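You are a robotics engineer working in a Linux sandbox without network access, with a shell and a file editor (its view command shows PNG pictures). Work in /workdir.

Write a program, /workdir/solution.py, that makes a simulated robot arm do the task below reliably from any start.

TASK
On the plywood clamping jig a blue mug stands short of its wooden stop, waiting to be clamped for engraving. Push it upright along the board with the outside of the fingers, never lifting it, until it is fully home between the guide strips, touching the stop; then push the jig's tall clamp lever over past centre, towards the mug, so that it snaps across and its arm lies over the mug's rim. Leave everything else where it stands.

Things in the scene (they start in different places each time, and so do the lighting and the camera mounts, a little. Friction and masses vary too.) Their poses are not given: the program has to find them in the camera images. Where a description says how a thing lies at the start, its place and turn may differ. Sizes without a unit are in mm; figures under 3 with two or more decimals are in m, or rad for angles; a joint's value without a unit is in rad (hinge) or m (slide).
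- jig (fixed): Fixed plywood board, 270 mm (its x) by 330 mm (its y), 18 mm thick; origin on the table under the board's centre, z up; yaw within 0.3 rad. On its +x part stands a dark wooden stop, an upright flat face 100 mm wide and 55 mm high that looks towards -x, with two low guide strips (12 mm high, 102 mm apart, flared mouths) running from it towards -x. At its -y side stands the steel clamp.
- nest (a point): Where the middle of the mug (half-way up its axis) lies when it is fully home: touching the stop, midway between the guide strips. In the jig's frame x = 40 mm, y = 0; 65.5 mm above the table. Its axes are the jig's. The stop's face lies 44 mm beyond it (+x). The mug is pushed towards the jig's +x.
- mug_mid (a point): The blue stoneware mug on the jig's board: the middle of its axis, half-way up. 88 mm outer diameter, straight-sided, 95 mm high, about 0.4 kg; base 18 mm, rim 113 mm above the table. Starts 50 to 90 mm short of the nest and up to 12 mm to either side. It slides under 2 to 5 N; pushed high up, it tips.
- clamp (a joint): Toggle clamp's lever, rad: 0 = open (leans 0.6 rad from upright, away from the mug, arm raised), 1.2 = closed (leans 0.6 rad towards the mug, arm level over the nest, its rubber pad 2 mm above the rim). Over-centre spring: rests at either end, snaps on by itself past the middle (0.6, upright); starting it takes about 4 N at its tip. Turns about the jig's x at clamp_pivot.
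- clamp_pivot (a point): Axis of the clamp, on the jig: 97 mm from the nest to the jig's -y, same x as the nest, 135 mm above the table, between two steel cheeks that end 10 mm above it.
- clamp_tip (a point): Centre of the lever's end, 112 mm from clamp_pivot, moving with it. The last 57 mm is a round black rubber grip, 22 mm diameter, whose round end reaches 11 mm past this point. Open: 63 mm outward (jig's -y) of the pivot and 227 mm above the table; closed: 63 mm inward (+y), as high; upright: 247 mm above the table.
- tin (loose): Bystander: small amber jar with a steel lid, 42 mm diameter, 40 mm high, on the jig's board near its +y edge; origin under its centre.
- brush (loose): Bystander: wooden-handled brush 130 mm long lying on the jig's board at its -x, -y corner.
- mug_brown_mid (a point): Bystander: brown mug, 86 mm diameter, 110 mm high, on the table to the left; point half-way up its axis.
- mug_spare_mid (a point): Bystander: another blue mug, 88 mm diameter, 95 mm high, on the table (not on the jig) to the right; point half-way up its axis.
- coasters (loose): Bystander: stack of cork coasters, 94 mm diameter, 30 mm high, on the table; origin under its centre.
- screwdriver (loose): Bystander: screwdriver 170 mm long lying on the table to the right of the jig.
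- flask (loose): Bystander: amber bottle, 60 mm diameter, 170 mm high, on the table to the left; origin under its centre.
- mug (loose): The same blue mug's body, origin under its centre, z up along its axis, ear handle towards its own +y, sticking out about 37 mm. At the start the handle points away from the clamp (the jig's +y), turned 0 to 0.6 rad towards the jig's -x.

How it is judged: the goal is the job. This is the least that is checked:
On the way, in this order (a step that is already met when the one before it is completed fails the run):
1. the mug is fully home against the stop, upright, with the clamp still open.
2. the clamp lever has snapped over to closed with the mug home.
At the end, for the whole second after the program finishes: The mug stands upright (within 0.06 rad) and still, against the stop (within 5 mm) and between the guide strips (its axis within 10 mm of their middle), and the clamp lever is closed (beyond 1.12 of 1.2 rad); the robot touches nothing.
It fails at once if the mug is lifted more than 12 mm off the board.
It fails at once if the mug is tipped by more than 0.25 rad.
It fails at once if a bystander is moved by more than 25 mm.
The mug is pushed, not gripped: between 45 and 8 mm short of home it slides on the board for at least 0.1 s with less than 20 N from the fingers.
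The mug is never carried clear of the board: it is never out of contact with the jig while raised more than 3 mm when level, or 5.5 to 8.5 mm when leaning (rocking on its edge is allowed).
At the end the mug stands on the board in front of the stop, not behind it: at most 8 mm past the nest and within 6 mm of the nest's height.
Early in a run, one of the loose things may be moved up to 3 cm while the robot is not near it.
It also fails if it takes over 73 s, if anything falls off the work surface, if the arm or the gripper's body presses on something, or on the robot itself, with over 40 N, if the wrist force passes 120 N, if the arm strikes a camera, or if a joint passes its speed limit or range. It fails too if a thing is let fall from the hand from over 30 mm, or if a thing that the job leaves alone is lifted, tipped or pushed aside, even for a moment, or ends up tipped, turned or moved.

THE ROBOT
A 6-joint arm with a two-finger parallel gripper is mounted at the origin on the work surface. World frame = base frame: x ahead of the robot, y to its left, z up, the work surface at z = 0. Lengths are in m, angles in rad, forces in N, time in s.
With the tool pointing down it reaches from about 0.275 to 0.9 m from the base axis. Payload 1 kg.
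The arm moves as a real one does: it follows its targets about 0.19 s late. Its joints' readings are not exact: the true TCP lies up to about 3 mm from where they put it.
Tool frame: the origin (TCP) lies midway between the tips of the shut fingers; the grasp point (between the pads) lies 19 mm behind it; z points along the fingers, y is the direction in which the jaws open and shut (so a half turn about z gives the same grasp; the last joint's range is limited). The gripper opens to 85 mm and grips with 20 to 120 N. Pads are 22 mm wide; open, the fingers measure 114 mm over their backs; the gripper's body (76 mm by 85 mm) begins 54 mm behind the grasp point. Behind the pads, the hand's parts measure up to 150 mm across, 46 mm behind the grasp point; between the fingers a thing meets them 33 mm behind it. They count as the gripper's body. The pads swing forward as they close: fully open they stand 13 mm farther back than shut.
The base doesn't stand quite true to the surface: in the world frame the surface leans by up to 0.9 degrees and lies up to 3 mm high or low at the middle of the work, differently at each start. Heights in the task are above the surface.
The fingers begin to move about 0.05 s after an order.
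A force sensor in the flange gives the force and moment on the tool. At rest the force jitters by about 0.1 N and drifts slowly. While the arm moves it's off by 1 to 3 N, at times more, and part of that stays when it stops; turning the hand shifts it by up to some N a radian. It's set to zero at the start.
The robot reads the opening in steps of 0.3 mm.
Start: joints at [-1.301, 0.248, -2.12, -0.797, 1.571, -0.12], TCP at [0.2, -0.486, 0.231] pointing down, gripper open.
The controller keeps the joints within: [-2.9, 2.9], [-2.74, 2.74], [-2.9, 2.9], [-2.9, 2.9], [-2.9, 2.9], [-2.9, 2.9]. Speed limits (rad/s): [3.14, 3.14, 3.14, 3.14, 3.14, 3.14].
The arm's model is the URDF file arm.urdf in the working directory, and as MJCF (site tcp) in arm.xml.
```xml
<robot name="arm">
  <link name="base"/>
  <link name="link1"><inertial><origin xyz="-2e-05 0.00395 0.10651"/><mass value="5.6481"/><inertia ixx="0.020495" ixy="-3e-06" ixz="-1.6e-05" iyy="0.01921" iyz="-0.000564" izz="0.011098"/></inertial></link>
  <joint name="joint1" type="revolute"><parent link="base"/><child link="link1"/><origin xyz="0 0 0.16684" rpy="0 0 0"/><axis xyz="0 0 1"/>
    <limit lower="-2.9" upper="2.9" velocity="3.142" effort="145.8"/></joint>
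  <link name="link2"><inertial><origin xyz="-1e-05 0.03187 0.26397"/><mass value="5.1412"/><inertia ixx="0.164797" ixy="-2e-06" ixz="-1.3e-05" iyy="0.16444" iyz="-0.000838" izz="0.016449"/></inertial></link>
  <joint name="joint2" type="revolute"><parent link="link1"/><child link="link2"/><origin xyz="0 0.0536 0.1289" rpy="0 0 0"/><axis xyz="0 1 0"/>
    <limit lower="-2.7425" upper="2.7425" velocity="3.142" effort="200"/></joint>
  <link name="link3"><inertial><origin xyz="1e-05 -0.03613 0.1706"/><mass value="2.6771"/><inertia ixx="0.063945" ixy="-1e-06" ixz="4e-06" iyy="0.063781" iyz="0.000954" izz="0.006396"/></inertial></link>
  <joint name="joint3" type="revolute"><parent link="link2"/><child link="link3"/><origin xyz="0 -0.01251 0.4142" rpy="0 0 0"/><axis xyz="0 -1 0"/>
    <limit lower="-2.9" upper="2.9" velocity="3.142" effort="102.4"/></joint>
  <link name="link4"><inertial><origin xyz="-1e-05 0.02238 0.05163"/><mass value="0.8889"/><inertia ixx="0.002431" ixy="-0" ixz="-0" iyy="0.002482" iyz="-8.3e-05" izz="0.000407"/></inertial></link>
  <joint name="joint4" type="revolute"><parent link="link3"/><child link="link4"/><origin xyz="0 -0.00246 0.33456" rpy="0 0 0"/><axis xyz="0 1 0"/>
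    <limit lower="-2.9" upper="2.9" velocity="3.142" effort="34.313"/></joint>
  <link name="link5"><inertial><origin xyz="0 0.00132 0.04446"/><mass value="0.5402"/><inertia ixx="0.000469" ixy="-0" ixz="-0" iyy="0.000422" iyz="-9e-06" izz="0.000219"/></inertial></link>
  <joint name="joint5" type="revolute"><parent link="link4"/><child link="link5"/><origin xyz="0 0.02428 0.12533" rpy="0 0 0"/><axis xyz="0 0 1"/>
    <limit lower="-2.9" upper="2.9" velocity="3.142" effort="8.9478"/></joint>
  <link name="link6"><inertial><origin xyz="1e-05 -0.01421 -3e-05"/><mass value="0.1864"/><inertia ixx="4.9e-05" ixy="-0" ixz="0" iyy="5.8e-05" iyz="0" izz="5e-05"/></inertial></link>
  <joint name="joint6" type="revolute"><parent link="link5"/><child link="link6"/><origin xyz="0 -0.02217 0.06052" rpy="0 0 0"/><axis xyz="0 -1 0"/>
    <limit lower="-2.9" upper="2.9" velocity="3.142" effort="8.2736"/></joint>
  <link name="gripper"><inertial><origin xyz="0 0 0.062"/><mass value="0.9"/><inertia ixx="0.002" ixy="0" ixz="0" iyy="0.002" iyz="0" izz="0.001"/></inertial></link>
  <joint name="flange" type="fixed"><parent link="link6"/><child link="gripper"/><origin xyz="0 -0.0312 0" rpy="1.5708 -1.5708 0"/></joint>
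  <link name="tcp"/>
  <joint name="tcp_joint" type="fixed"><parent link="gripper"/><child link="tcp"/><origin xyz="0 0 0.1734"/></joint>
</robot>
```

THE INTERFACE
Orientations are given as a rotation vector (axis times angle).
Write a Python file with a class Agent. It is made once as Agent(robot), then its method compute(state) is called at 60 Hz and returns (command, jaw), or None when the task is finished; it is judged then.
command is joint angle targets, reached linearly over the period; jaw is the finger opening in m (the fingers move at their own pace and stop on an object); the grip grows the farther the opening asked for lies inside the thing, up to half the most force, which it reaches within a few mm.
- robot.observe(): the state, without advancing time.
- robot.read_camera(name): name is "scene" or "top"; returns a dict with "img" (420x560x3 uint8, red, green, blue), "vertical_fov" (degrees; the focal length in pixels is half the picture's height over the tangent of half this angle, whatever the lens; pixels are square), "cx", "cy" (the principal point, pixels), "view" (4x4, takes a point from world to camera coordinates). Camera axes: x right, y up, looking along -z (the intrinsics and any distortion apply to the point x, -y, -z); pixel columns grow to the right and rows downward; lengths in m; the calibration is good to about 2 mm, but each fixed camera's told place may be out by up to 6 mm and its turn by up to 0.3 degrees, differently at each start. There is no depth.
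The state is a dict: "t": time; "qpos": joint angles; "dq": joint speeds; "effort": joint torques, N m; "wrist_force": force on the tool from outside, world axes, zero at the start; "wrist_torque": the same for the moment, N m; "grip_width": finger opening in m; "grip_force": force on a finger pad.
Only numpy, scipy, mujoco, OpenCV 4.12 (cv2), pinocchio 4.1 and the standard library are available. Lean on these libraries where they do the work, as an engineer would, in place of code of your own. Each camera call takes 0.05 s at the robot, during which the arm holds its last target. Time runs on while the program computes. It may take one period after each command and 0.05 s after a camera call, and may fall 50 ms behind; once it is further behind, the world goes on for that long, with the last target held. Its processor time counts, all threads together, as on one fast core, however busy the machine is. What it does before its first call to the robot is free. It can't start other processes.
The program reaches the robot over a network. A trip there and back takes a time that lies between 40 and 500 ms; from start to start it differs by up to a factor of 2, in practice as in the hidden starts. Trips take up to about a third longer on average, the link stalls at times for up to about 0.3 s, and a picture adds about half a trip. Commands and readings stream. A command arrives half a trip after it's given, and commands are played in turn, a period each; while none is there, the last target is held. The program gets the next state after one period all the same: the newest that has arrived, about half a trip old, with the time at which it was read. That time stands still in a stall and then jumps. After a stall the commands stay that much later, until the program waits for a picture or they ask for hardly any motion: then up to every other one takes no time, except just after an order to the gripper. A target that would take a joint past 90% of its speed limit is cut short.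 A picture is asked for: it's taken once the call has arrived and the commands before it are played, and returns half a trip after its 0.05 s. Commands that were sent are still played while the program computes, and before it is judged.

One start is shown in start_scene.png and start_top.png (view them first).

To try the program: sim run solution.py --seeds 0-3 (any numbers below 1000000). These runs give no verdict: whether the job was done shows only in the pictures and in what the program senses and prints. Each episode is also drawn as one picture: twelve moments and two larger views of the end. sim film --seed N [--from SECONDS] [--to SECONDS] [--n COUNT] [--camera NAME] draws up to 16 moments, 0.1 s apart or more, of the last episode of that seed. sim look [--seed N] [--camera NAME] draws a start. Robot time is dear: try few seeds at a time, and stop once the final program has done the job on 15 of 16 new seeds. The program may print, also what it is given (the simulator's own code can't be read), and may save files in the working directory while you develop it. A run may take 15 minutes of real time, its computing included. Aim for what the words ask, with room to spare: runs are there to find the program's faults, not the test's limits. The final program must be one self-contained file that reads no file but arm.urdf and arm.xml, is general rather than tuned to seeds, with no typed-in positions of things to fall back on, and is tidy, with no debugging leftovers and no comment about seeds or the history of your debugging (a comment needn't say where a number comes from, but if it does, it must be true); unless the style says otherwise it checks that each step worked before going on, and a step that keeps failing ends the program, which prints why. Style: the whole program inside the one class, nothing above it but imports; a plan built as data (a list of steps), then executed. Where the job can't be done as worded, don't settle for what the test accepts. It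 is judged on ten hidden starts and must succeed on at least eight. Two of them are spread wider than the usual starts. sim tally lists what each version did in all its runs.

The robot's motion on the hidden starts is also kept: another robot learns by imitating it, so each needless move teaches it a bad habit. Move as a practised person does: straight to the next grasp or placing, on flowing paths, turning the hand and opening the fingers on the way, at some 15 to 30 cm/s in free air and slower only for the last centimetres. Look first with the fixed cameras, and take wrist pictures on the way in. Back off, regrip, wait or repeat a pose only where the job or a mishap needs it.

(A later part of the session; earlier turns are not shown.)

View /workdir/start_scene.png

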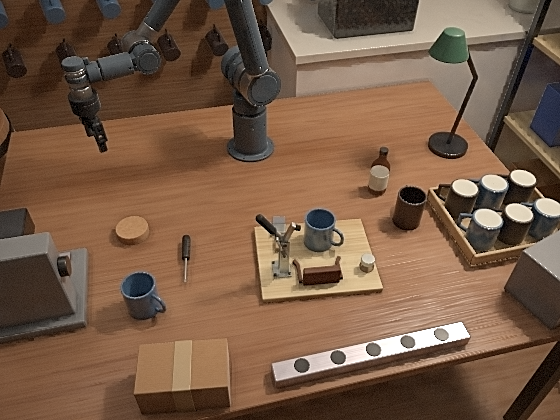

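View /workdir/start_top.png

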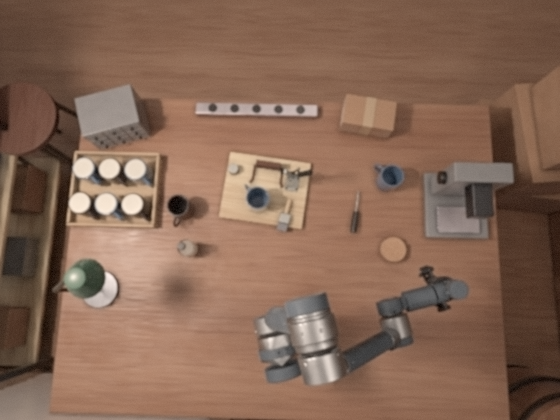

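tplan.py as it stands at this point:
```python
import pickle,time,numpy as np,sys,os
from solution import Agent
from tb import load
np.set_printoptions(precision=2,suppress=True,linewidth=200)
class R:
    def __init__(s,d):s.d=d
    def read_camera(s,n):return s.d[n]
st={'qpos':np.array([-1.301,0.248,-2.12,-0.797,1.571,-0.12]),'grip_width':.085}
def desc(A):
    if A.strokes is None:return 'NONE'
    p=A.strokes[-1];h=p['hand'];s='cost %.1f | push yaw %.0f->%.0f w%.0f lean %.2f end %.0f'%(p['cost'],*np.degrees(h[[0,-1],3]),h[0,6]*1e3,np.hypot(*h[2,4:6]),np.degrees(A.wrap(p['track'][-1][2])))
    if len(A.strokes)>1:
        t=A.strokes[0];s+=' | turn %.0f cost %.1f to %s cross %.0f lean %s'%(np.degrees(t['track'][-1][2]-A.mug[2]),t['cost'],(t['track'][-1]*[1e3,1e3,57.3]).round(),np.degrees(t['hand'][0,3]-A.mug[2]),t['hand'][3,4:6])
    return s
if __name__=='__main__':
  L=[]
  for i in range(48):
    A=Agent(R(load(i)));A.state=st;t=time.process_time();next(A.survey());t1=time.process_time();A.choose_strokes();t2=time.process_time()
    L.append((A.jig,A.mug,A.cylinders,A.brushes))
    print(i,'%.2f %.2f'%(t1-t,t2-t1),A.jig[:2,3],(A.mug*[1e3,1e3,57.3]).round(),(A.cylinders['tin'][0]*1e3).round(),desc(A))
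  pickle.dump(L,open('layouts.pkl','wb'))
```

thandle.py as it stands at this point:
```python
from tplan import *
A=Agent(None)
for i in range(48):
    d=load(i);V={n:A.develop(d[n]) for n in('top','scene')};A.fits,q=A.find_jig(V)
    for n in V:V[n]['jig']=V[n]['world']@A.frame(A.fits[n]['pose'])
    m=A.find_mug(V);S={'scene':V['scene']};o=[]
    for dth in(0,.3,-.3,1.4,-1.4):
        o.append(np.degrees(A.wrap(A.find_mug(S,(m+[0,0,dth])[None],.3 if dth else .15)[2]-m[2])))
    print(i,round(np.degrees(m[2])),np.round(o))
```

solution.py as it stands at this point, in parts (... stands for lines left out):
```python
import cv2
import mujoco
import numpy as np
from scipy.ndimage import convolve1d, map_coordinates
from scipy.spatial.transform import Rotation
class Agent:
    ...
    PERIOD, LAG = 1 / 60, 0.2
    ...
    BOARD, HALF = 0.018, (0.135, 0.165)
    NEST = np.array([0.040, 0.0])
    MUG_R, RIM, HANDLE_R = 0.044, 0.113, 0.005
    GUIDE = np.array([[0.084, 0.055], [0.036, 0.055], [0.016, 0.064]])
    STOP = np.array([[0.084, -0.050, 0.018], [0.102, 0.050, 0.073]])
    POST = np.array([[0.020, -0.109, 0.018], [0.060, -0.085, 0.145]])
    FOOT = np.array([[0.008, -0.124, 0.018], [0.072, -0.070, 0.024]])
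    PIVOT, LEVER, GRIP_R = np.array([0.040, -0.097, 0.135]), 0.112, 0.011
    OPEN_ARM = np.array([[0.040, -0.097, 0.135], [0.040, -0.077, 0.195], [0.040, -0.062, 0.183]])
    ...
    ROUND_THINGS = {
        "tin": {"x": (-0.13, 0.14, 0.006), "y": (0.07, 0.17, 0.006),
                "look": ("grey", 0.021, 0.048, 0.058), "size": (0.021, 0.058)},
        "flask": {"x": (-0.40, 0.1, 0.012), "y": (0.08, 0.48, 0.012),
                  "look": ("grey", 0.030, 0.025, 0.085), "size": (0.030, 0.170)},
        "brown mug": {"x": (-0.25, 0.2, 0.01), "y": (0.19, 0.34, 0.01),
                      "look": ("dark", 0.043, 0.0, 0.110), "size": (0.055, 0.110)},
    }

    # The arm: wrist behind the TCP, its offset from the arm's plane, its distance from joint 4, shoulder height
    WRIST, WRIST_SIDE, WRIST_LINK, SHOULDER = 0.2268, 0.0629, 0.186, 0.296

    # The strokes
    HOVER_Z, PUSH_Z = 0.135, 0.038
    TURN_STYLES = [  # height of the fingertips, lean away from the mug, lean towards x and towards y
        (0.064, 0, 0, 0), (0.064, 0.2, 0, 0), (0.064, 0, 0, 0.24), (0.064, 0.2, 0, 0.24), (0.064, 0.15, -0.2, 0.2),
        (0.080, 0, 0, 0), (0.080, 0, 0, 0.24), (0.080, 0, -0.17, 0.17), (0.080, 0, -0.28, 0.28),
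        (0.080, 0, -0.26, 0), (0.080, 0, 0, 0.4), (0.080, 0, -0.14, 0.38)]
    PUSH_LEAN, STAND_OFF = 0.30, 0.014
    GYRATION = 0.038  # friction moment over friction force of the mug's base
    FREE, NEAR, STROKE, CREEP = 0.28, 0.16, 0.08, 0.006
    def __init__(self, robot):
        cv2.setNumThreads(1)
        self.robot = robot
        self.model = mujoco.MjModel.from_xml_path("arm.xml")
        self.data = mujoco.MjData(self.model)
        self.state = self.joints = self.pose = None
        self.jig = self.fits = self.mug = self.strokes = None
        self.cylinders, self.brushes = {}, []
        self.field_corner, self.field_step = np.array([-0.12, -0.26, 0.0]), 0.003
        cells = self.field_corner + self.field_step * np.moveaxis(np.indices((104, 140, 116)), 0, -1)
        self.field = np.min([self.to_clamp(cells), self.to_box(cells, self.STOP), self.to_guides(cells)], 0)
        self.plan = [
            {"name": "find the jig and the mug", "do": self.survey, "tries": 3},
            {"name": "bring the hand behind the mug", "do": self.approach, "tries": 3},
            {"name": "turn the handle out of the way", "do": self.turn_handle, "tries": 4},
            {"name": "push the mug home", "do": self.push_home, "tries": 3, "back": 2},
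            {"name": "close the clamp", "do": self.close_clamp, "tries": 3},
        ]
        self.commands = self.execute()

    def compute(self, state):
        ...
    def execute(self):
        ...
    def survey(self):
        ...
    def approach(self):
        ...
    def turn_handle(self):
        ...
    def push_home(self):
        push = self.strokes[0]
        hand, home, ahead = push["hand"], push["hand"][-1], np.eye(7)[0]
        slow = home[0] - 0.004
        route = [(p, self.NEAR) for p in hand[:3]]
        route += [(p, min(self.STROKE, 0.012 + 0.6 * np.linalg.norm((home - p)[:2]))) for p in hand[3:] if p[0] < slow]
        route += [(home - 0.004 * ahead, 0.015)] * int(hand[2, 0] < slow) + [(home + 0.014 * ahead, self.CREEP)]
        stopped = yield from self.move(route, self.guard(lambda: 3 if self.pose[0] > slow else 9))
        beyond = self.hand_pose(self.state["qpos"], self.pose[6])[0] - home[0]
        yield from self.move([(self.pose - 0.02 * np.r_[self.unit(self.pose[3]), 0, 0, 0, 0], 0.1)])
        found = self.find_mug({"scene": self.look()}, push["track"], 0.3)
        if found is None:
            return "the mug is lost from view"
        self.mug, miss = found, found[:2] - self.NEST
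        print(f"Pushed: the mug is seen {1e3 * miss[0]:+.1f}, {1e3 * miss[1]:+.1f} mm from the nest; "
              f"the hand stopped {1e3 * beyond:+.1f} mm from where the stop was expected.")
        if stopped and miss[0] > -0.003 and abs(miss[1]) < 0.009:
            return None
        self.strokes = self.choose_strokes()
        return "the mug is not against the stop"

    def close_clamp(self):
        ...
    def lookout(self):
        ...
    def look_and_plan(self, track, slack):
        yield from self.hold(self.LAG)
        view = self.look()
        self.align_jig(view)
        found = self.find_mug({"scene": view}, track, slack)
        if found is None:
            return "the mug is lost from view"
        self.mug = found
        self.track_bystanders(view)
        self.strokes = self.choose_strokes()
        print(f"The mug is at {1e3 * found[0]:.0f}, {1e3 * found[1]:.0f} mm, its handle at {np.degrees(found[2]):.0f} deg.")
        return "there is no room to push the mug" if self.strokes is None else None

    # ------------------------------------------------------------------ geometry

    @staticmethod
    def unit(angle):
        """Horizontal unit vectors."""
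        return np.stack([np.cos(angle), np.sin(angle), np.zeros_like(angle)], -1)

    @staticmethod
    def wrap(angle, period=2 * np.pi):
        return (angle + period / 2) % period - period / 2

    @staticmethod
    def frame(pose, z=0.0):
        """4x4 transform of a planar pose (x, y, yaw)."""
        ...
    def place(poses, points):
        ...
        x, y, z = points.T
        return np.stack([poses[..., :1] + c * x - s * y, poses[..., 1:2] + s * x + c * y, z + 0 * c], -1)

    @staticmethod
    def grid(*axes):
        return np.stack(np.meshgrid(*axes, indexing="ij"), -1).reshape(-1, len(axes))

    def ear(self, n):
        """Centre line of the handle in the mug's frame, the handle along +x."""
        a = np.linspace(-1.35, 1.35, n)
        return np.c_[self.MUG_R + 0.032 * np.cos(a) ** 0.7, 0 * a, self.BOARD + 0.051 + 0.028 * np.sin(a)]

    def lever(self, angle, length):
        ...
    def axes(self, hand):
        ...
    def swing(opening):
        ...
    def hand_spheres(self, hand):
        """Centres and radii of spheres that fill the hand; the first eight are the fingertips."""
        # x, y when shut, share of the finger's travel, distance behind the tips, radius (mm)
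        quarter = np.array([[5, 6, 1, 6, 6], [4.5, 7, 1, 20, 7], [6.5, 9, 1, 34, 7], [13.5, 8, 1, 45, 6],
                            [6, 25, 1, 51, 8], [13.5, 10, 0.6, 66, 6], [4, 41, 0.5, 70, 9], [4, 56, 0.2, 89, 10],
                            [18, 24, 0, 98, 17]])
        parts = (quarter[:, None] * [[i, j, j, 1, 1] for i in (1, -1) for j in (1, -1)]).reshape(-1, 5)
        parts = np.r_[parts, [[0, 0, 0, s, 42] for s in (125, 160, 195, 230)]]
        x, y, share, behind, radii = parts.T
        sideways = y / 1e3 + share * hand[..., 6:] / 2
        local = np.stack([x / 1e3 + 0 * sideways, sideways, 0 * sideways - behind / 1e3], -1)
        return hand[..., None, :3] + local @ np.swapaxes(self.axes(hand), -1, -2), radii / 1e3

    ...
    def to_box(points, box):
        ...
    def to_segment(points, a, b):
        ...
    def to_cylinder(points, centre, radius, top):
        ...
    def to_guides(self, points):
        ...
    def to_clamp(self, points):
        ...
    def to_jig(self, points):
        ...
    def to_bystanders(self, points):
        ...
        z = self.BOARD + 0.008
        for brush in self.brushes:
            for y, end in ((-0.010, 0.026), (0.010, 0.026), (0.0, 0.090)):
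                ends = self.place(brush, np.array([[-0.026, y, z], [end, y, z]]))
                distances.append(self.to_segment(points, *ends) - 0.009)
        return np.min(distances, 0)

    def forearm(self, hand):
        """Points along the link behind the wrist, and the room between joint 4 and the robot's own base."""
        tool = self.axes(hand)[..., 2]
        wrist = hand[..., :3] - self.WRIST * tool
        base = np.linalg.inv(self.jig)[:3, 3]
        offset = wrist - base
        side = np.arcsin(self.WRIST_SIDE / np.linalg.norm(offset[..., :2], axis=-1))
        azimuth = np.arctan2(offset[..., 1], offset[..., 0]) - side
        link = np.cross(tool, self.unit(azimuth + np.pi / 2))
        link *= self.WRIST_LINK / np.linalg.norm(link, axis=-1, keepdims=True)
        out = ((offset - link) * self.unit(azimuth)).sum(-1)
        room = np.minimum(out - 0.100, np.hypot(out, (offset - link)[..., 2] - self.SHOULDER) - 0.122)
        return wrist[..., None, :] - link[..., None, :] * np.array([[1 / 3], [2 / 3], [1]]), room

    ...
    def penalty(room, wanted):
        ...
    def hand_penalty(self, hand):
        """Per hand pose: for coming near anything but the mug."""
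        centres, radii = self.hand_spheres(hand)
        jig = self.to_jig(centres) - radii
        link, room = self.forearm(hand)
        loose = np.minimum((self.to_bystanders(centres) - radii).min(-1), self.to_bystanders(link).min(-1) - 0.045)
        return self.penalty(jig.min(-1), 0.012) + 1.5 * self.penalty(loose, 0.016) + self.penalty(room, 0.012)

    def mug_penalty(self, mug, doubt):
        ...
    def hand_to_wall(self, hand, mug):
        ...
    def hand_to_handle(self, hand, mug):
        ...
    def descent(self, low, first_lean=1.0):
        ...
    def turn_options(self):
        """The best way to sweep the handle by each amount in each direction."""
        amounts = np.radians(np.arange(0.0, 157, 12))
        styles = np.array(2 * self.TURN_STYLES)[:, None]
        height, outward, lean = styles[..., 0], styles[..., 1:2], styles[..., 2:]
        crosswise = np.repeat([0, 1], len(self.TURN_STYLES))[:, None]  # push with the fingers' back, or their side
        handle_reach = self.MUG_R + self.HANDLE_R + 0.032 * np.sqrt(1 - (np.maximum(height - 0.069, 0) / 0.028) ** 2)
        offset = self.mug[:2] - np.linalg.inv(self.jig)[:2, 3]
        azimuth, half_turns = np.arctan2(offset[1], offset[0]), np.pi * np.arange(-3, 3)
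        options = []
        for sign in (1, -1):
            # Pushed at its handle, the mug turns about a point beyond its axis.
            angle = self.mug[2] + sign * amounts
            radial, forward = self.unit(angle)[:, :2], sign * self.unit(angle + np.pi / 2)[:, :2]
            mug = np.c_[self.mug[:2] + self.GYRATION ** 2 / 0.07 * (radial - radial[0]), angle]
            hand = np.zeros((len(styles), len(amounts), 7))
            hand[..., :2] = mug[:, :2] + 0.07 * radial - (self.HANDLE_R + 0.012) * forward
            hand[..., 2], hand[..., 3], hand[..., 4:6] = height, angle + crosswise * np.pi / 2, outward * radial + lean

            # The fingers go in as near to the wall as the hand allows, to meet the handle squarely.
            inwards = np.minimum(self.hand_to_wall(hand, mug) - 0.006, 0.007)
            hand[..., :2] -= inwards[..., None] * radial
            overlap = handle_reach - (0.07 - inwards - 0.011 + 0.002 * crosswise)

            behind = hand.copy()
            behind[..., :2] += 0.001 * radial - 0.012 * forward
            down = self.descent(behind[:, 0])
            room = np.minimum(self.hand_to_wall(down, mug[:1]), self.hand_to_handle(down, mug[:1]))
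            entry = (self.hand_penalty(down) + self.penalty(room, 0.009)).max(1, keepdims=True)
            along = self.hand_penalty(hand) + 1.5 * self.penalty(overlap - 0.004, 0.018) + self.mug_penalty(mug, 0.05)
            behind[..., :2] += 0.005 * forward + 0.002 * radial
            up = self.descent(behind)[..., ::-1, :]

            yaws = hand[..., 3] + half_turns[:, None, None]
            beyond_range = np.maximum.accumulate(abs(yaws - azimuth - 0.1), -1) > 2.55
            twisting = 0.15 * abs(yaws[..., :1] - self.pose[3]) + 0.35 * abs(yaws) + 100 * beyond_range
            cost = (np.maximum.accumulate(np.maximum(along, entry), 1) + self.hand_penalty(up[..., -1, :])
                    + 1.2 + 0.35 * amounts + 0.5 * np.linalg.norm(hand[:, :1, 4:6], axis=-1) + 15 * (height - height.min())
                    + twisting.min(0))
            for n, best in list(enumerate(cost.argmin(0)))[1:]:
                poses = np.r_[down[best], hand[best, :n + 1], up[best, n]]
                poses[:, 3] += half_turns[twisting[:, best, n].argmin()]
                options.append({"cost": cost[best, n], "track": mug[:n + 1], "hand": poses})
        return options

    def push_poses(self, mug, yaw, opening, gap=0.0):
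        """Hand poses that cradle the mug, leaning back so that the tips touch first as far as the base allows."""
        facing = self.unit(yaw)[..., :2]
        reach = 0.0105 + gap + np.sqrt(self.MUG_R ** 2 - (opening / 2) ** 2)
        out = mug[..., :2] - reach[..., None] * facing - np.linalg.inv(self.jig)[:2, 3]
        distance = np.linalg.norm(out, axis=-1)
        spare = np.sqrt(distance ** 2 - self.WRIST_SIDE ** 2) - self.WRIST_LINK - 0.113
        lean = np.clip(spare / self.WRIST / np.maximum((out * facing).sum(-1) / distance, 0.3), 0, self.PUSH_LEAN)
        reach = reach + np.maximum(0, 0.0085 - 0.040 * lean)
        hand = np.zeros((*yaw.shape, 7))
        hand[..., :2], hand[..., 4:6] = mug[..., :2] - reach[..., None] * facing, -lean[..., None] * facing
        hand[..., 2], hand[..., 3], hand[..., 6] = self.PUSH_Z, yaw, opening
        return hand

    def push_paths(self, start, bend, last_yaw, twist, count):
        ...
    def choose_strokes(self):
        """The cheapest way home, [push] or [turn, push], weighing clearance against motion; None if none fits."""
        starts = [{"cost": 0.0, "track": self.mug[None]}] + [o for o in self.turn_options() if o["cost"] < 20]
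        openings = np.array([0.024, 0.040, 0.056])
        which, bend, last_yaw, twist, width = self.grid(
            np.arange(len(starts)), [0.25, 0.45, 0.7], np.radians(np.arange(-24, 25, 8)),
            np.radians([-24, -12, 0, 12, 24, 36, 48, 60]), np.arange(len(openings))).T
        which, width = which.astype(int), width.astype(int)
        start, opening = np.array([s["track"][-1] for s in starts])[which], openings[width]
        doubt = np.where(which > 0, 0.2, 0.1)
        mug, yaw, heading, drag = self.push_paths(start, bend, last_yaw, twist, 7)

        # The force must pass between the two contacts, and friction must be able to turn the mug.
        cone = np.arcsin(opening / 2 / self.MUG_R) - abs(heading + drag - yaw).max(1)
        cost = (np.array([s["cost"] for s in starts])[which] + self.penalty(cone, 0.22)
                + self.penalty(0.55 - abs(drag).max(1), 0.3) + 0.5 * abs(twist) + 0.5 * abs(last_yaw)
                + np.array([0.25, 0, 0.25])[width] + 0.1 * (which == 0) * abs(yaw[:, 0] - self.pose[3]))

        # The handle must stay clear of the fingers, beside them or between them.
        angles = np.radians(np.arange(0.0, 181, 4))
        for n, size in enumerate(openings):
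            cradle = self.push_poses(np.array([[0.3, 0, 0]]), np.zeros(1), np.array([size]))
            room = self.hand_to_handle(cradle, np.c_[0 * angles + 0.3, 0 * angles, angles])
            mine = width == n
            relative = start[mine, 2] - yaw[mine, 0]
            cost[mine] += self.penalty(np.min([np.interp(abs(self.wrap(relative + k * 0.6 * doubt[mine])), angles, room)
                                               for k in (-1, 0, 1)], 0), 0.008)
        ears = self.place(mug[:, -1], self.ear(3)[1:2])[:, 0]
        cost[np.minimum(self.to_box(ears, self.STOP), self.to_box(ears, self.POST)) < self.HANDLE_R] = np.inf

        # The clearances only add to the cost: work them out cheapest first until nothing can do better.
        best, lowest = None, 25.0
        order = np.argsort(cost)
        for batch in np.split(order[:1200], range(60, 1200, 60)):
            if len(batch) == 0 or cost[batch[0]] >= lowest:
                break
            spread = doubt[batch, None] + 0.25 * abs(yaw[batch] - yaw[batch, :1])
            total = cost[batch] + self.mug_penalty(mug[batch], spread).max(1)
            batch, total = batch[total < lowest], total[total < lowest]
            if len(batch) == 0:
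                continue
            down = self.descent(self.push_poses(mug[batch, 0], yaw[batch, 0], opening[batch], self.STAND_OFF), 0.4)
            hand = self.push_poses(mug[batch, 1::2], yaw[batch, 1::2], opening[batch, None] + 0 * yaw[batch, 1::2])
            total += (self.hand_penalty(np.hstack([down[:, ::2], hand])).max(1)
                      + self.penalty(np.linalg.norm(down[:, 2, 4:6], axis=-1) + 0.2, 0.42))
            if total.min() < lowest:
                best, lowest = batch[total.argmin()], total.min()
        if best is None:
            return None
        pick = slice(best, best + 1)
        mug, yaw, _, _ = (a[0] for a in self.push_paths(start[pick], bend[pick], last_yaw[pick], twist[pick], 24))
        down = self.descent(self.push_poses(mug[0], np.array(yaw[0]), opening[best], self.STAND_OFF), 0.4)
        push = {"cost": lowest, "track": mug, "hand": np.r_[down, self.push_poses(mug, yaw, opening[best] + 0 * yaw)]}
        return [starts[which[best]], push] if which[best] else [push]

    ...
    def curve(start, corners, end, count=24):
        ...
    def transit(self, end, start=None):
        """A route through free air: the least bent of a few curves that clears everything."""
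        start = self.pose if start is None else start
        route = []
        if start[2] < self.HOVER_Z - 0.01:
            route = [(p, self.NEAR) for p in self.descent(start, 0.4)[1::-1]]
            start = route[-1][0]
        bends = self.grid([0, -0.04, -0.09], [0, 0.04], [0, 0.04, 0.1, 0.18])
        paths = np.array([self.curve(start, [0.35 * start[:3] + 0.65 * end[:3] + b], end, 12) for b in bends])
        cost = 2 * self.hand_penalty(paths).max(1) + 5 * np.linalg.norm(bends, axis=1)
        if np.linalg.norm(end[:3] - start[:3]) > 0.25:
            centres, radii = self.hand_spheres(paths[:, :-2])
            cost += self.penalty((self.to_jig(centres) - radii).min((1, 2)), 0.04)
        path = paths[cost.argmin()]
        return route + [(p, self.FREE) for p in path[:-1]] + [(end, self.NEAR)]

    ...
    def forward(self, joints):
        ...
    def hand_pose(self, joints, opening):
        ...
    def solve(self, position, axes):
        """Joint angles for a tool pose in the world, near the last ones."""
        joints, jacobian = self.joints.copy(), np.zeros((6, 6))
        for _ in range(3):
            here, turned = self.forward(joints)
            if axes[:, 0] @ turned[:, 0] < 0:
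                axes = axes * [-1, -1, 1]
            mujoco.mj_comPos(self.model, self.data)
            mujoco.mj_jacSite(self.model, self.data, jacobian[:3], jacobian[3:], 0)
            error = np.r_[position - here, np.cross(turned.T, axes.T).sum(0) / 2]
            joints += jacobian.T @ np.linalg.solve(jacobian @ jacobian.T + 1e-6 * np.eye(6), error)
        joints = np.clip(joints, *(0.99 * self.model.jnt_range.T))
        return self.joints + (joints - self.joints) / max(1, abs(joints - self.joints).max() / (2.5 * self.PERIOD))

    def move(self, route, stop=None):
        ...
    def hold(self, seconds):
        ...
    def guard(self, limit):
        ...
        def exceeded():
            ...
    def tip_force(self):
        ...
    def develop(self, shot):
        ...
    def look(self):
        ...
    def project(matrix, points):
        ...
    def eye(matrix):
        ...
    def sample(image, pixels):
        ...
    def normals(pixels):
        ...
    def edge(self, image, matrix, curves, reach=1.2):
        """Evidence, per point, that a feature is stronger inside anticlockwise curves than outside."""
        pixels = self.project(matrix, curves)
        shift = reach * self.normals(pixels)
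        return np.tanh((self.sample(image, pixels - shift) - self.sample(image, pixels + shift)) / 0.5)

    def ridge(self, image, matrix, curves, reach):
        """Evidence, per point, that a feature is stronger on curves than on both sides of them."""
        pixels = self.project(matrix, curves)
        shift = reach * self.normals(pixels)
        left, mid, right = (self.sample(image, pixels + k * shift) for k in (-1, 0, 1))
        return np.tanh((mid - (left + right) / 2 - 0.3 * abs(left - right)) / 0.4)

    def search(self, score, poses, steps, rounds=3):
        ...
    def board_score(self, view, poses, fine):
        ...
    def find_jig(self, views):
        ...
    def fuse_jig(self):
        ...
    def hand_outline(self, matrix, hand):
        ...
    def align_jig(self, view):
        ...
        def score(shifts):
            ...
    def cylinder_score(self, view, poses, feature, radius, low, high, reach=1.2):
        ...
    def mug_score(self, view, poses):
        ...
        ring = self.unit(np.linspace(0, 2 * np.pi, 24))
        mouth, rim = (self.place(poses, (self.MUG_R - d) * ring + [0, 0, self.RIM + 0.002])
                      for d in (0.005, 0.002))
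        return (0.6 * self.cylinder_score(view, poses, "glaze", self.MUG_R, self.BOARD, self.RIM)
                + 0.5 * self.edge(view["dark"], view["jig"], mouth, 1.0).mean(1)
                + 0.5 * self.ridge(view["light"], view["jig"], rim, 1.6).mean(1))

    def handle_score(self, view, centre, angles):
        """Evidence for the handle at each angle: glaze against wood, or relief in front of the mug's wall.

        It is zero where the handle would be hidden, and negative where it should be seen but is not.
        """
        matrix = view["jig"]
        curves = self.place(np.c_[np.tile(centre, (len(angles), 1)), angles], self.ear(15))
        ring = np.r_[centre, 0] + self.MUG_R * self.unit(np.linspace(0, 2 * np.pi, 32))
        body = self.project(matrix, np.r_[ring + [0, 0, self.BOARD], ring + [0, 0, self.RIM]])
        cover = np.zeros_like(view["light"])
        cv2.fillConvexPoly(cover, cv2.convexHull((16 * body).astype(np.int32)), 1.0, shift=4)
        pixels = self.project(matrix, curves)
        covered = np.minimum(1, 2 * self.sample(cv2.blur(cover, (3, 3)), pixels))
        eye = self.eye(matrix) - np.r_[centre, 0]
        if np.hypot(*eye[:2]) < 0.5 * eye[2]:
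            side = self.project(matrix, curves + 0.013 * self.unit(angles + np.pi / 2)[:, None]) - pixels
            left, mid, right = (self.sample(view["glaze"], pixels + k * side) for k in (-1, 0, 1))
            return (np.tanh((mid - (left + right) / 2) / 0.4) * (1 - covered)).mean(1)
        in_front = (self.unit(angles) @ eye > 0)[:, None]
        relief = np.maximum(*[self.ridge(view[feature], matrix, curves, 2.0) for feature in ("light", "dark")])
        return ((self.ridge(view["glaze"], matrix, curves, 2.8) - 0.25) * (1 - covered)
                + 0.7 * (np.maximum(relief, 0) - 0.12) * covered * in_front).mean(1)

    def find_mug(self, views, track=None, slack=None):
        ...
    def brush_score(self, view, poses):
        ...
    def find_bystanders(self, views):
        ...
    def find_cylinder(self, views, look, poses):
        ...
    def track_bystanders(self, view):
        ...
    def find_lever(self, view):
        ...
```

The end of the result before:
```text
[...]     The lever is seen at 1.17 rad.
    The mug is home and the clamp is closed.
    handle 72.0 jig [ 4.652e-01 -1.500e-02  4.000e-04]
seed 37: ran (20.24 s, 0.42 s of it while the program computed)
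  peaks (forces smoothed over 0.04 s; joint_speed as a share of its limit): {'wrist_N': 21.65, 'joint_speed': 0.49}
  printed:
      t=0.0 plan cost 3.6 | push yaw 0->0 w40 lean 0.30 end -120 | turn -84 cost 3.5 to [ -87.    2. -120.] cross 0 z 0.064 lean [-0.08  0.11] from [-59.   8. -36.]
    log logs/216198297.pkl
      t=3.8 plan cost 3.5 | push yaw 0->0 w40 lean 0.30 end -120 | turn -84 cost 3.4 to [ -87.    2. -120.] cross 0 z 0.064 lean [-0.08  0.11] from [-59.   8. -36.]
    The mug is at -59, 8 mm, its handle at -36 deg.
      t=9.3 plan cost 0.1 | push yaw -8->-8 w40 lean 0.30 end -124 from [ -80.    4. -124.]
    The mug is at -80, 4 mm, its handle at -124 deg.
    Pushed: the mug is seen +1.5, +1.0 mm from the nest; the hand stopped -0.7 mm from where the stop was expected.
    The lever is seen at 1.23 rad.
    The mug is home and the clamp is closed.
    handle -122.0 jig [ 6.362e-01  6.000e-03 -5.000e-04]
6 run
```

```bash
cd /workdir; cat > rev.py <<'E'
import pickle,sys,glob,os,numpy as np,cv2
from solution import Agent
np.set_printoptions(precision=1,suppress=True,linewidth=200)
A=Agent(None);rows=[]
for f in sorted(glob.glob('logs/*.pkl'),key=os.path.getmtime)[-int(sys.argv[1]):]:
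    L=pickle.load(open(f,'rb'));A.jig=L['jig'];S=L['shots'];T=[]
    t=np.array([s['t'] for s,_,_ in L['log']]);F=[]
    for st,_,_ in L['log']:A.state=st;F.append(A.tip_force())
    F=np.array(F);Fz=np.array([s['wrist_force'][2] for s,_,_ in L['log']]);cut=[0]+[s['state']['t'] for s in S[2:]];o=[]
    for a,b in zip(cut,cut[1:]):
        k=(t>=a)&(t<b)
        if k.any():o.append('%.1f/%.1f'%(np.linalg.norm(F[k]-F[k][0],axis=1).max(),abs(Fz[k]-Fz[k][0]).max()))
    q=np.array([s['qpos'] for s,_,_ in L['log']]);print(f,'force per phase',o,'max|q|',abs(q).max(0))
    for s in [S[1]]+S[2:][-3:]:
        v=A.develop(s['shot']);u,w=A.project(v['world']@A.jig,np.array([0,0,.09])).astype(int)
        T.append(cv2.resize(s['shot']['img'][w-60:w+60,u-60:u+60,::-1],(240,240),interpolation=cv2.INTER_CUBIC))
    cv2.putText(T[0],f[-10:-4],(2,14),0,.5,(255,255,255));rows.append(np.hstack(T))
if len(rows)%2:rows.append(rows[0]*0)
cv2.imwrite('f.png',np.vstack([np.hstack(rows[i:i+2]) for i in range(0,len(rows),2)]))
E
python rev.py 6
```

View /workdir/f.png

```text
logs/216166274.pkl force per phase ['0.9/2.2', '2.5/3.5', '15.0/10.9', '5.2/3.2'] max|q| [1.3 1.2 2.8 2.5 1.8 1. ]
logs/216166283.pkl force per phase ['0.6/2.0', '1.9/6.1', '13.2/8.1', '10.3/3.7'] max|q| [1.3 1.  2.7 2.1 1.7 1.8]
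logs/216165983.pkl force per phase ['0.6/3.8', '1.1/2.6', '15.0/8.9', '7.8/4.1'] max|q| [1.3 1.  2.5 2.1 1.7 1.3]
logs/216166331.pkl force per phase ['0.7/2.9', '1.4/2.8', '17.3/15.3', '9.4/4.7'] max|q| [1.3 1.  2.6 1.9 1.8 1.6]
logs/216197353.pkl force per phase ['0.8/3.2', '1.0/3.0', '14.7/11.9', '6.0/4.2'] max|q| [1.3 1.4 2.9 2.8 1.7 1.1]
logs/216198297.pkl force per phase ['0.6/2.6', '1.5/3.3', '14.2/13.3', '6.5/5.3'] max|q| [1.3 1.  2.5 2.1 1.7 1.7]
```

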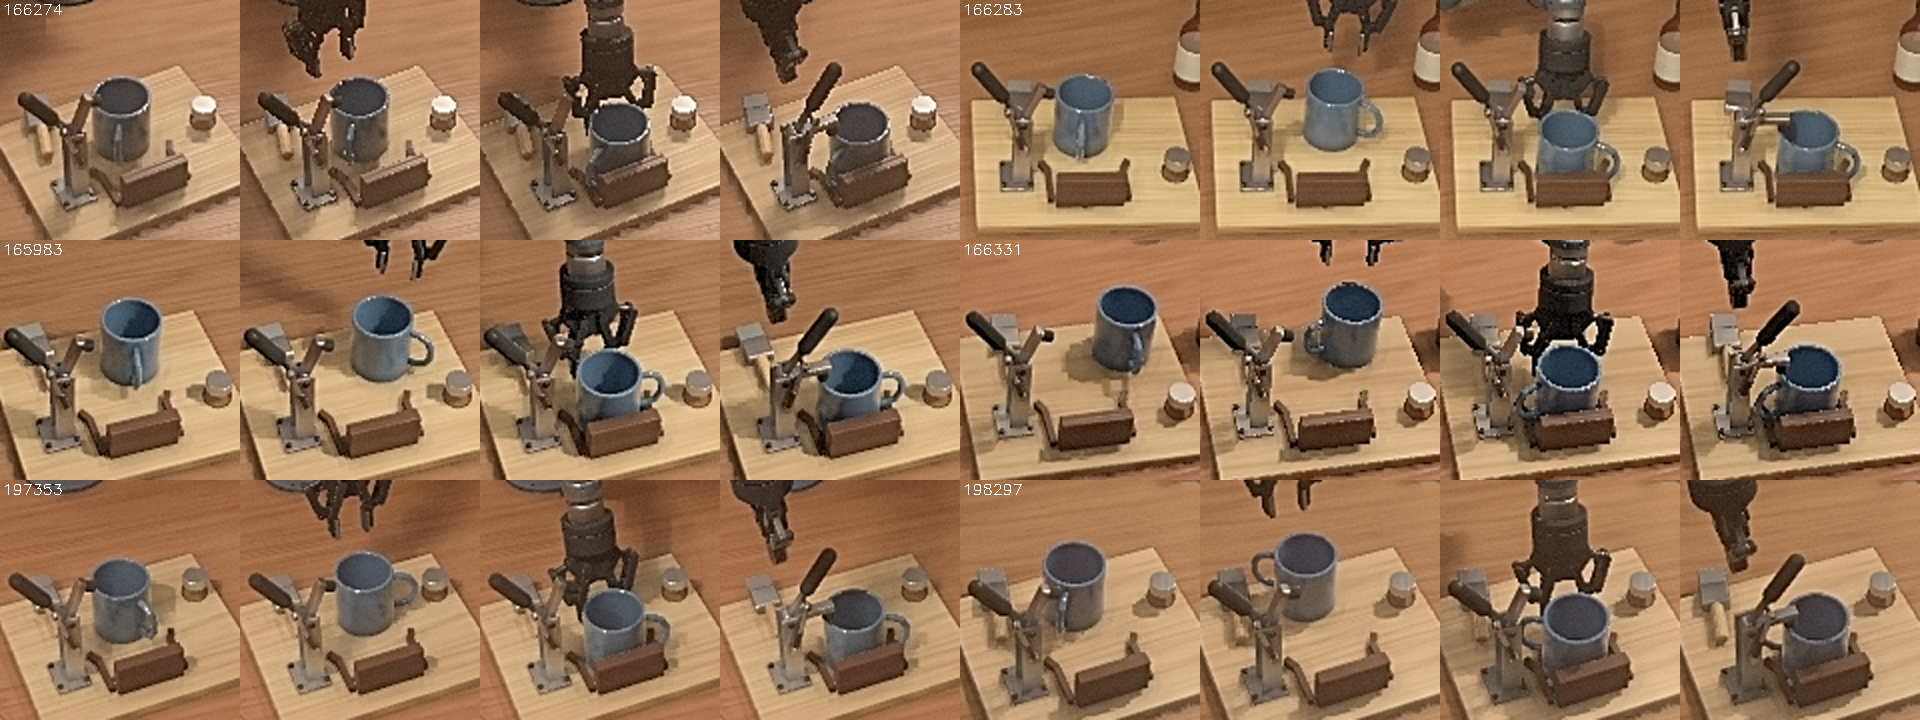

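```bash
cd /workdir; python - <<'E'
s=open('solution.py').read()
def rep(a,b,n=1):
    global s
    assert a in s,a
    s=s.replace(a,b)
def between(a,b,t):
    global s
    i=s.index(a);j=s.index(b,i);s=s[:i]+t+s[j:]
between("    # The arm: wrist","    # The strokes",'''    # The arm: how far the wrist lies behind the TCP and beside the arm's plane, and the lengths that lead to it
    WRIST, WRIST_SIDE = 0.2268, 0.0629
    SHOULDER_Z, UPPER_ARM, FOREARM, WRIST_LINK = 0.2957, 0.4142, 0.3346, 0.1859
    JOINT_LIMIT = 2.87

''')
between("    def forearm(self","    @staticmethod\n    def penalty",'''    def arm_room(self, hand, base):
        """Points along the link behind the wrist, and the room left before the arm folds up against its base."""
        tool = self.axes(hand)[..., 2]
        wrist = hand[..., :3] - self.WRIST * tool - base
        azimuth = (np.arctan2(wrist[..., 1], wrist[..., 0])
                   - np.arcsin(self.WRIST_SIDE / np.linalg.norm(wrist[..., :2], axis=-1)))
        link = np.cross(tool, self.unit(azimuth + np.pi / 2))
        link *= self.WRIST_LINK / np.linalg.norm(link, axis=-1, keepdims=True)
        out, up = ((wrist - link) * self.unit(azimuth)).sum(-1), (wrist - link)[..., 2] - self.SHOULDER_Z
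        upper, fore = self.UPPER_ARM, self.FOREARM
        elbow = np.arccos(np.clip((out ** 2 + up ** 2 - upper ** 2 - fore ** 2) / (2 * upper * fore), -1, 1))
        shoulder = np.arctan2(out, up) - np.arctan2(fore * np.sin(elbow), upper + fore * np.cos(elbow))
        pitch = shoulder + elbow - np.arccos(link[..., 2] / self.WRIST_LINK)
        room = np.minimum(out - 0.1, 0.2 * (self.JOINT_LIMIT - np.maximum(elbow, pitch)))
        return (base + wrist)[..., None, :] - link[..., None, :] * np.array([[1 / 3], [2 / 3], [1]]), room

    def lean_limits(self):
        """How far the pushing hand may lean back, by its distance from the base."""
        distances, leans = np.arange(0.28, 0.5, 0.004), np.linspace(0, self.PUSH_LEAN, 31)
        hand = np.zeros((len(distances), len(leans), 7))
        hand[..., 0], hand[..., 2], hand[..., 4] = distances[:, None], self.PUSH_Z, -leans
        room = self.arm_room(self.descent(hand, 0.3), np.zeros(3))[1].min(-1)
        return distances, (leans * (room > 0.011)).max(1)

''')
rep("link, room = self.forearm(hand)","link, room = self.arm_room(hand, self.base())")
rep('''        spare = np.sqrt(distance ** 2 - self.WRIST_SIDE ** 2) - self.WRIST_LINK - 0.113
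        lean = np.clip(spare / self.WRIST / np.maximum((out * facing).sum(-1) / distance, 0.3), 0, self.PUSH_LEAN)
''','''        lean = np.interp(distance, *self.leans)
''')
rep('''        out = mug[..., :2] - reach[..., None] * facing - np.linalg.inv(self.jig)[:2, 3]
        distance = np.linalg.norm(out, axis=-1)
''','''        distance = np.linalg.norm(mug[..., :2] - reach[..., None] * facing - self.base()[:2], axis=-1)
''')
rep("np.linalg.inv(self.jig)[:2, 3]","self.base()[:2]")
rep("        self.plan = [","        self.leans = self.lean_limits()\n        self.plan = [")
rep("    def ear(self, n):",'''    def base(self):
        return -self.jig[:3, :3].T @ self.jig[:3, 3]

    def ear(self, n):''')
rep("STAND_OFF), 0.4)","STAND_OFF), 0.3)");rep("self.descent(start, 0.4)","self.descent(start, 0.3)")
rep("np.clip(joints, *(0.99 * self.model.jnt_range.T))","np.clip(joints, *(0.99 * self.model.jnt_range.T))")
rep("[[0, 0, 0, s, 42] for s in (125, 160, 195, 230)]","[[0, 0, 0, s, 40] for s in (125, 160, 195, 230)]")
rep('"do": self.turn_handle, "tries": 4}','"do": self.turn_handle, "tries": 4, "back": 1}')
rep('''        if found is None:
            return "the mug is lost from view"
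        self.mug, miss = found, found[:2] - self.NEST
''','''        if found is None:
            self.mug, self.strokes = push["track"][-1] + [min(beyond, 0), 0, 0], None
            return "the mug is lost from view"
        self.mug, miss = found, found[:2] - self.NEST
''')
rep('''        if found is None:
            return "the mug is lost from view"
        self.mug = found
''','''        if found is None:
            self.mug, self.strokes = track[-1], None
            return "the mug is lost from view"
        self.mug = found
''')
between("        body = self.project(matrix, np.r_[ring","        eye = self.eye(matrix) - np.r_[centre, 0]",'''        pixels = self.project(matrix, curves)
        covered = self.coverage(view, pixels, [np.r_[ring + [0, 0, self.BOARD], ring + [0, 0, self.RIM]]])
''')
rep('''        return ((self.ridge(view["glaze"], matrix, curves, 2.8) - 0.25) * (1 - covered)
                + 0.7 * (np.maximum(relief, 0) - 0.12) * covered * in_front).mean(1)''','''        cube = self.grid(*3 * [[-0.008, 0.008]])
        rods = [self.OPEN_ARM[:2], self.OPEN_ARM[1:], self.lever(np.zeros(2), [0, self.LEVER])]
        solids = [self.grid(*self.POST.T), self.grid(*self.STOP.T)] + [np.r_[a + cube, b + cube] for a, b in rods]
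        evidence = ((self.ridge(view["glaze"], matrix, curves, 2.8) - 0.25) * (1 - covered)
                    + 0.7 * (np.maximum(relief, 0) - 0.12) * covered * in_front)
        return (evidence * (1 - self.coverage(view, pixels, solids))).mean(1)''')
rep("    def handle_score(self",'''    def coverage(self, view, pixels, solids):
        """How far each pixel lies on the picture of convex solids, given by their corners."""
        mask = np.zeros_like(view["light"])
        for corners in solids:
            cv2.fillConvexPoly(mask, cv2.convexHull(np.int32(16 * self.project(view["jig"], corners))), 1.0, shift=4)
        return np.minimum(1, 2 * self.sample(cv2.blur(mask, (3, 3)), pixels))

    def handle_score(self''')
open('solution.py','w').write(s)
E
cat > trand.py <<'E'
from tplan import *
A=Agent(None);print(np.c_[A.leans][::3].T)
rng=np.random.default_rng(int(sys.argv[1]));C=[];pert=float(sys.argv[2])
q0=st['qpos']
for i in range(int(sys.argv[3])):
    A.jig=A.frame([rng.uniform(.445,.65),rng.uniform(-.1,.2),rng.uniform(-.3,.3)])
    while 1:
        y=-12+rng.gamma(1.8,17);th=rng.uniform(-np.pi,np.pi) if rng.random()<.65 else rng.uniform(-.7,.5)
        A.mug=np.array([rng.uniform(-.072,-.025),y/1e3,th]);a=rng.uniform(0,6.3);A.mug[:2]+=pert*rng.uniform(.5,1)*np.array([np.cos(a),np.sin(a)])
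        A.cylinders={'tin':(np.array([rng.uniform(-.06,.08),.138]),.021,.058)};A.brushes=[np.array([-.125,-.095,rng.uniform(-.15,.15)])]
        pts=A.place(A.mug,np.r_[A.ear(5),.04*A.unit(np.linspace(0,6.28,20))+[0,0,.026]])
        if y<90 and A.to_bystanders(pts).min()>.015 and A.to_jig(pts).min()>.008:break
    A.pose=None;A.pose=A.hand_pose(q0,.085);A.strokes=A.choose_strokes();c=99 if A.strokes is None else A.strokes[-1]['cost'];C.append(c)
    qm=0
    if A.strokes is not None:
        A.joints=q0.copy();Q=[];E=[]
        route=A.transit(A.lookout())
        for k in A.strokes: route+=A.transit(k['hand'][0],route[-1][0])+[(p,.2) for p in k['hand']]
        for q,_ in A.move(route):Q.append(q);E.append(np.linalg.norm(A.hand_pose(q,A.pose[6])[:3]-A.pose[:3]))
        qm=abs(np.array(Q)).max(0);em=max(E)
    if c>8 or em>.001 or qm.max()>2.84:print(i,A.jig[:2,3],(A.mug*[1e3,1e3,57.3]).round(),(A.cylinders['tin'][0]*1e3).round(),desc(A),qm,'err %.1f'%(em*1e3))
C=np.array(C);print([(t,(C>t).mean()) for t in(4,8,14,25)])
E
export OMP_NUM_THREADS=1; python trand.py 0 0 200 > /tmp/a & python trand.py 1 0.03 150 > /tmp/b & python thandle.py | awk '{printf "%s; ",$0}'; wait; cat /tmp/a /tmp/b
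```

```text
0 94 [2. 2. 2. 2. 2.]; 1 -6 [  0.   0. -16. -16. -70.]; 2 -86 [2. 2. 2. 2. 2.]; 3 -12 [ 0.  2. -8.  0.  0.]; 4 130 [   0.   32.    0.   70. -110.]; 5 34 [0. 0. 0. 0. 0.]; 6 -14 [ 0. 10.  0.  0.  0.]; 7 176 [  0.  12. -18.  80. -34.]; 8 -36 [0. 0. 0. 0. 0.]; 9 14 [  0.   0. -20.   0. -80.]; 10 -98 [  0.   0.   0.   0. -80.]; 11 94 [0. 0. 0. 0. 0.]; 12 -164 [  0.  20. -18.  80. -56.]; 13 -142 [0. 0. 0. 0. 0.]; 14 66 [0. 2. 0. 0. 0.]; 15 -24 [ 0. 12.  0.  0.  0.]; 16 112 [0. 0. 0. 0. 0.]; 17 -64 [0. 2. 0. 0. 0.]; 18 -178 [  0.  14. -18.  14. -42.]; 19 -2 [ -2.  -2.  -2.  -2. -82.]; 20 88 [0. 0. 0. 0. 0.]; 21 14 [  0.   0. -12. -12. -12.]; 22 146 [  0.  18. -10.  92.  -8.]; 23 -10 [8. 8. 8. 8. 8.]; 24 14 [ 0.  0. -2.  0.  0.]; 25 -8 [-2. -2. -2. -2. -2.]; 26 24 [0. 0. 0. 0. 0.]; 27 2 [ 0.  0. -8.  0.  0.]; 28 162 [  0.  18. -12.  88. -10.]; 29 -4 [0. 0. 0. 0. 0.]; 30 -10 [ 0.  0. -8.  0.  0.]; 31 -132 [0. 2. 0. 0. 0.]; 32 0 [ 0.  2. -8.  0.  0.]; 33 70 [2. 2. 0. 2. 2.]; 34 174 [  0.   6. -18.  88. -48.]; 35 58 [0. 2. 0. 0. 0.]; 36 -26 [0. 8. 0. 0. 0.]; 37 -36 [0. 8. 0. 8. 8.]; 38 -40 [12. 12. 12. 12. 12.]; 39 18 [  0. -14. -14. 112. -94.]; 40 142 [20. 20. 20. 56. 22.]; 41 92 [ 0.  0.  0. 78.  0.]; 42 -12 [  0.   0.   0.   0. -66.]; 43 -32 [  0.  10.  -8.  10. -80.]; 44 96 [0. 2. 0. 0. 0.]; 45 -160 [  0.   0.   0.  80. -80.]; 46 -38 [  0.   6.  -2.   6. -76.]; 47 6 [  0.   0. -12. -12. -12.]; [[0.28 0.29 0.3  0.32 0.33 0.34 0.35 0.36 0.38 0.39 0.4  0.41 0.42 0.44 0.45 0.46 0.47 0.48 0.5 ]
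 [0.   0.   0.   0.   0.   0.02 0.11 0.21 0.28 0.3  0.3  0.3  0.3  0.3  0.3  0.3  0.3  0.3  0.3 ]]
5 [ 0.53 -0.04] [-28.   4. -26.] [ 28. 138.] cost 12.0 | push yaw 4->-8 w40 lean 0.30 end -122 | turn -84 cost 11.8 to [ -53.   -6. -110.] cross 0 lean [-0.14  0.38] [1.3  1.14 2.7  2.52 1.58 1.94] err 0.0
19 [0.53 0.16] [-35.  -2. -18.] [ -2. 138.] cost 12.0 | push yaw 16->-8 w40 lean 0.30 end -126 | turn -84 cost 11.6 to [ -58.  -15. -102.] cross 0 lean [-0.28  0.28] [1.3  1.06 2.63 2.35 1.57 2.22] err 0.0
60 [0.46 0.17] [-37.  24. -52.] [ 25. 138.] cost 2.9 | push yaw -4->-16 w56 lean 0.30 end -64 [1.3  1.15 2.84 2.51 1.6  0.41] err 0.0
63 [0.48 0.11] [-41.   6.  25.] [ 79. 138.] cost 1.9 | push yaw 0->0 w40 lean 0.28 end 85 | turn 60 cost 1.9 to [-58.  18.  85.] cross -90 lean [0. 0.] [1.3  1.27 2.8  2.74 1.59 1.08] err 1.3
73 [0.54 0.08] [-34.  -9. -13.] [ 16. 138.] cost 16.8 | push yaw 0->0 w40 lean 0.30 end 83 | turn 96 cost 16.8 to [-51.  17.  83.] cross -90 lean [0.  0.4] [1.3  1.02 2.57 2.23 1.57 2.15] err 0.0
89 [ 0.49 -0.07] [-56.  18. 114.] [ 38. 138.] cost 0.1 | push yaw 0->0 w40 lean 0.28 end 114 [1.3  1.28 2.81 2.75 1.6  0.23] err 1.4
146 [ 0.57 -0.1 ] [-43.  -3. -39.] [-16. 138.] cost 9.0 | push yaw -24->0 w40 lean 0.30 end 81 | turn 96 cost 8.8 to [-48.  28.  57.] cross 0 lean [-0.28  0.28] [1.3  1.04 2.56 2.29 1.71 1.25] err 0.0
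157 [0.47 0.12] [-39.  -6.  66.] [ 33. 138.] cost 0.1 | push yaw 0->0 w40 lean 0.29 end 66 [1.3  1.26 2.81 2.72 1.61 0.28] err 1.1
173 [0.46 0.05] [-25.  -8.  73.] [ 40. 138.] cost 0.1 | push yaw 0->0 w40 lean 0.28 end 73 [1.3  1.28 2.81 2.74 1.6  0.26] err 1.3
188 [0.51 0.04] [ -62.   13. -108.] [ 44. 138.] cost 0.5 | push yaw -4->-16 w40 lean 0.30 end -120 [1.3  1.26 2.79 2.71 1.61 0.27] err 1.2
[(4, np.float64(0.11)), (8, np.float64(0.02)), (14, np.float64(0.005)), (25, np.float64(0.0))]
[[0.28 0.29 0.3  0.32 0.33 0.34 0.35 0.36 0.38 0.39 0.4  0.41 0.42 0.44 0.45 0.46 0.47 0.48 0.5 ]
 [0.   0.   0.   0.   0.   0.02 0.11 0.21 0.28 0.3  0.3  0.3  0.3  0.3  0.3  0.3  0.3  0.3  0.3 ]]
7 [ 0.45 -0.02] [-67.   1.  81.] [ 28. 138.] cost 7.4 | push yaw -12->24 w56 lean 0.00 end 81 | turn -36 cost 2.0 to [-55.  -5.  45.] cross -90 lean [0.   0.24] [1.3  1.31 2.85 2.77 1.76 0.91] err 0.0
39 [ 0.45 -0.05] [-40.  -6. -26.] [ 62. 138.] cost 10.7 | push yaw -40->-16 w56 lean 0.21 end 82 | turn 84 cost 10.1 to [-48.  20.  58.] cross 0 lean [-0.28  0.28] [1.3  1.2  2.78 2.58 1.57 0.9 ] err 0.0
55 [0.51 0.02] [-26. -17.  -8.] [ 40. 138.] cost 13.6 | push yaw 0->0 w40 lean 0.30 end 76 | turn 84 cost 13.6 to [-41.   6.  76.] cross -90 lean [0.  0.4] [1.3  1.15 2.71 2.54 1.57 1.89] err 0.0
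71 [0.64 0.1 ] [-38.  -6. -31.] [ 24. 138.] cost 11.0 | push yaw 16->-8 w40 lean 0.30 end -127 | turn -72 cost 10.7 to [ -60.  -15. -103.] cross 0 lean [-0.28  0.28] [1.3  0.97 2.45 2.03 1.61 1.9 ] err 0.0
80 [0.61 0.04] [-32. 103. -94.] [ 53. 138.] cost 8.3 | push yaw -60->0 w40 lean 0.30 end -106 | turn -72 cost 2.3 to [ -50.  118. -166.] cross 180 lean [-0.02 -0.2 ] [1.3  0.96 2.5  1.96 1.77 1.76] err 0.0
82 [ 0.58 -0.09] [-48. -22.  -2.] [-21. 138.] cost 10.6 | push yaw 0->0 w40 lean 0.30 end 82 | turn 84 cost 10.6 to [-65.  -1.  82.] cross -90 lean [0.  0.4] [1.3  1.02 2.56 2.26 1.67 1.41] err 0.0
90 [0.55 0.07] [-24.  12. -17.] [-52. 138.] cost 8.9 | push yaw -24->0 w40 lean 0.30 end 91 | turn 84 cost 8.6 to [-36.  37.  67.] cross -90 lean [0.19 0.18] [1.3  0.99 2.53 2.15 1.59 1.85] err 0.0
109 [0.47 0.11] [-36. -14. -91.] [ 32. 138.] cost 1.0 | push yaw 16->-8 w40 lean 0.29 end -115 [1.3  1.27 2.82 2.73 1.61 0.49] err 1.1
130 [ 0.51 -0.02] [-55. -18. -20.] [ 10. 138.] cost 8.8 | push yaw -12->0 w40 lean 0.30 end 76 | turn 84 cost 8.7 to [-65.   7.  64.] cross 0 lean [-0.28  0.28] [1.3  1.22 2.77 2.66 1.57 0.89] err 0.0
131 [0.45 0.14] [-23.  -6. -17.] [  8. 138.] cost 19.5 | push yaw -8->-8 w40 lean 0.30 end 79 | turn 96 cost 19.5 to [-39.  20.  79.] cross -90 lean [0.  0.4] [1.3  1.13 2.73 2.49 1.57 2.2 ] err 0.0
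134 [0.62 0.1 ] [-43. -14. -37.] [ 60. 138.] cost 11.4 | push yaw 0->0 w56 lean 0.30 end 179 | turn -144 cost 11.1 to [ -80.   -1. -181.] cross 180 lean [-0.28  0.28] [1.3  0.98 2.49 2.06 1.57 2.19] err 0.0
[(4, np.float64(0.12666666666666668)), (8, np.float64(0.06)), (14, np.float64(0.006666666666666667)), (25, np.float64(0.0))]
```

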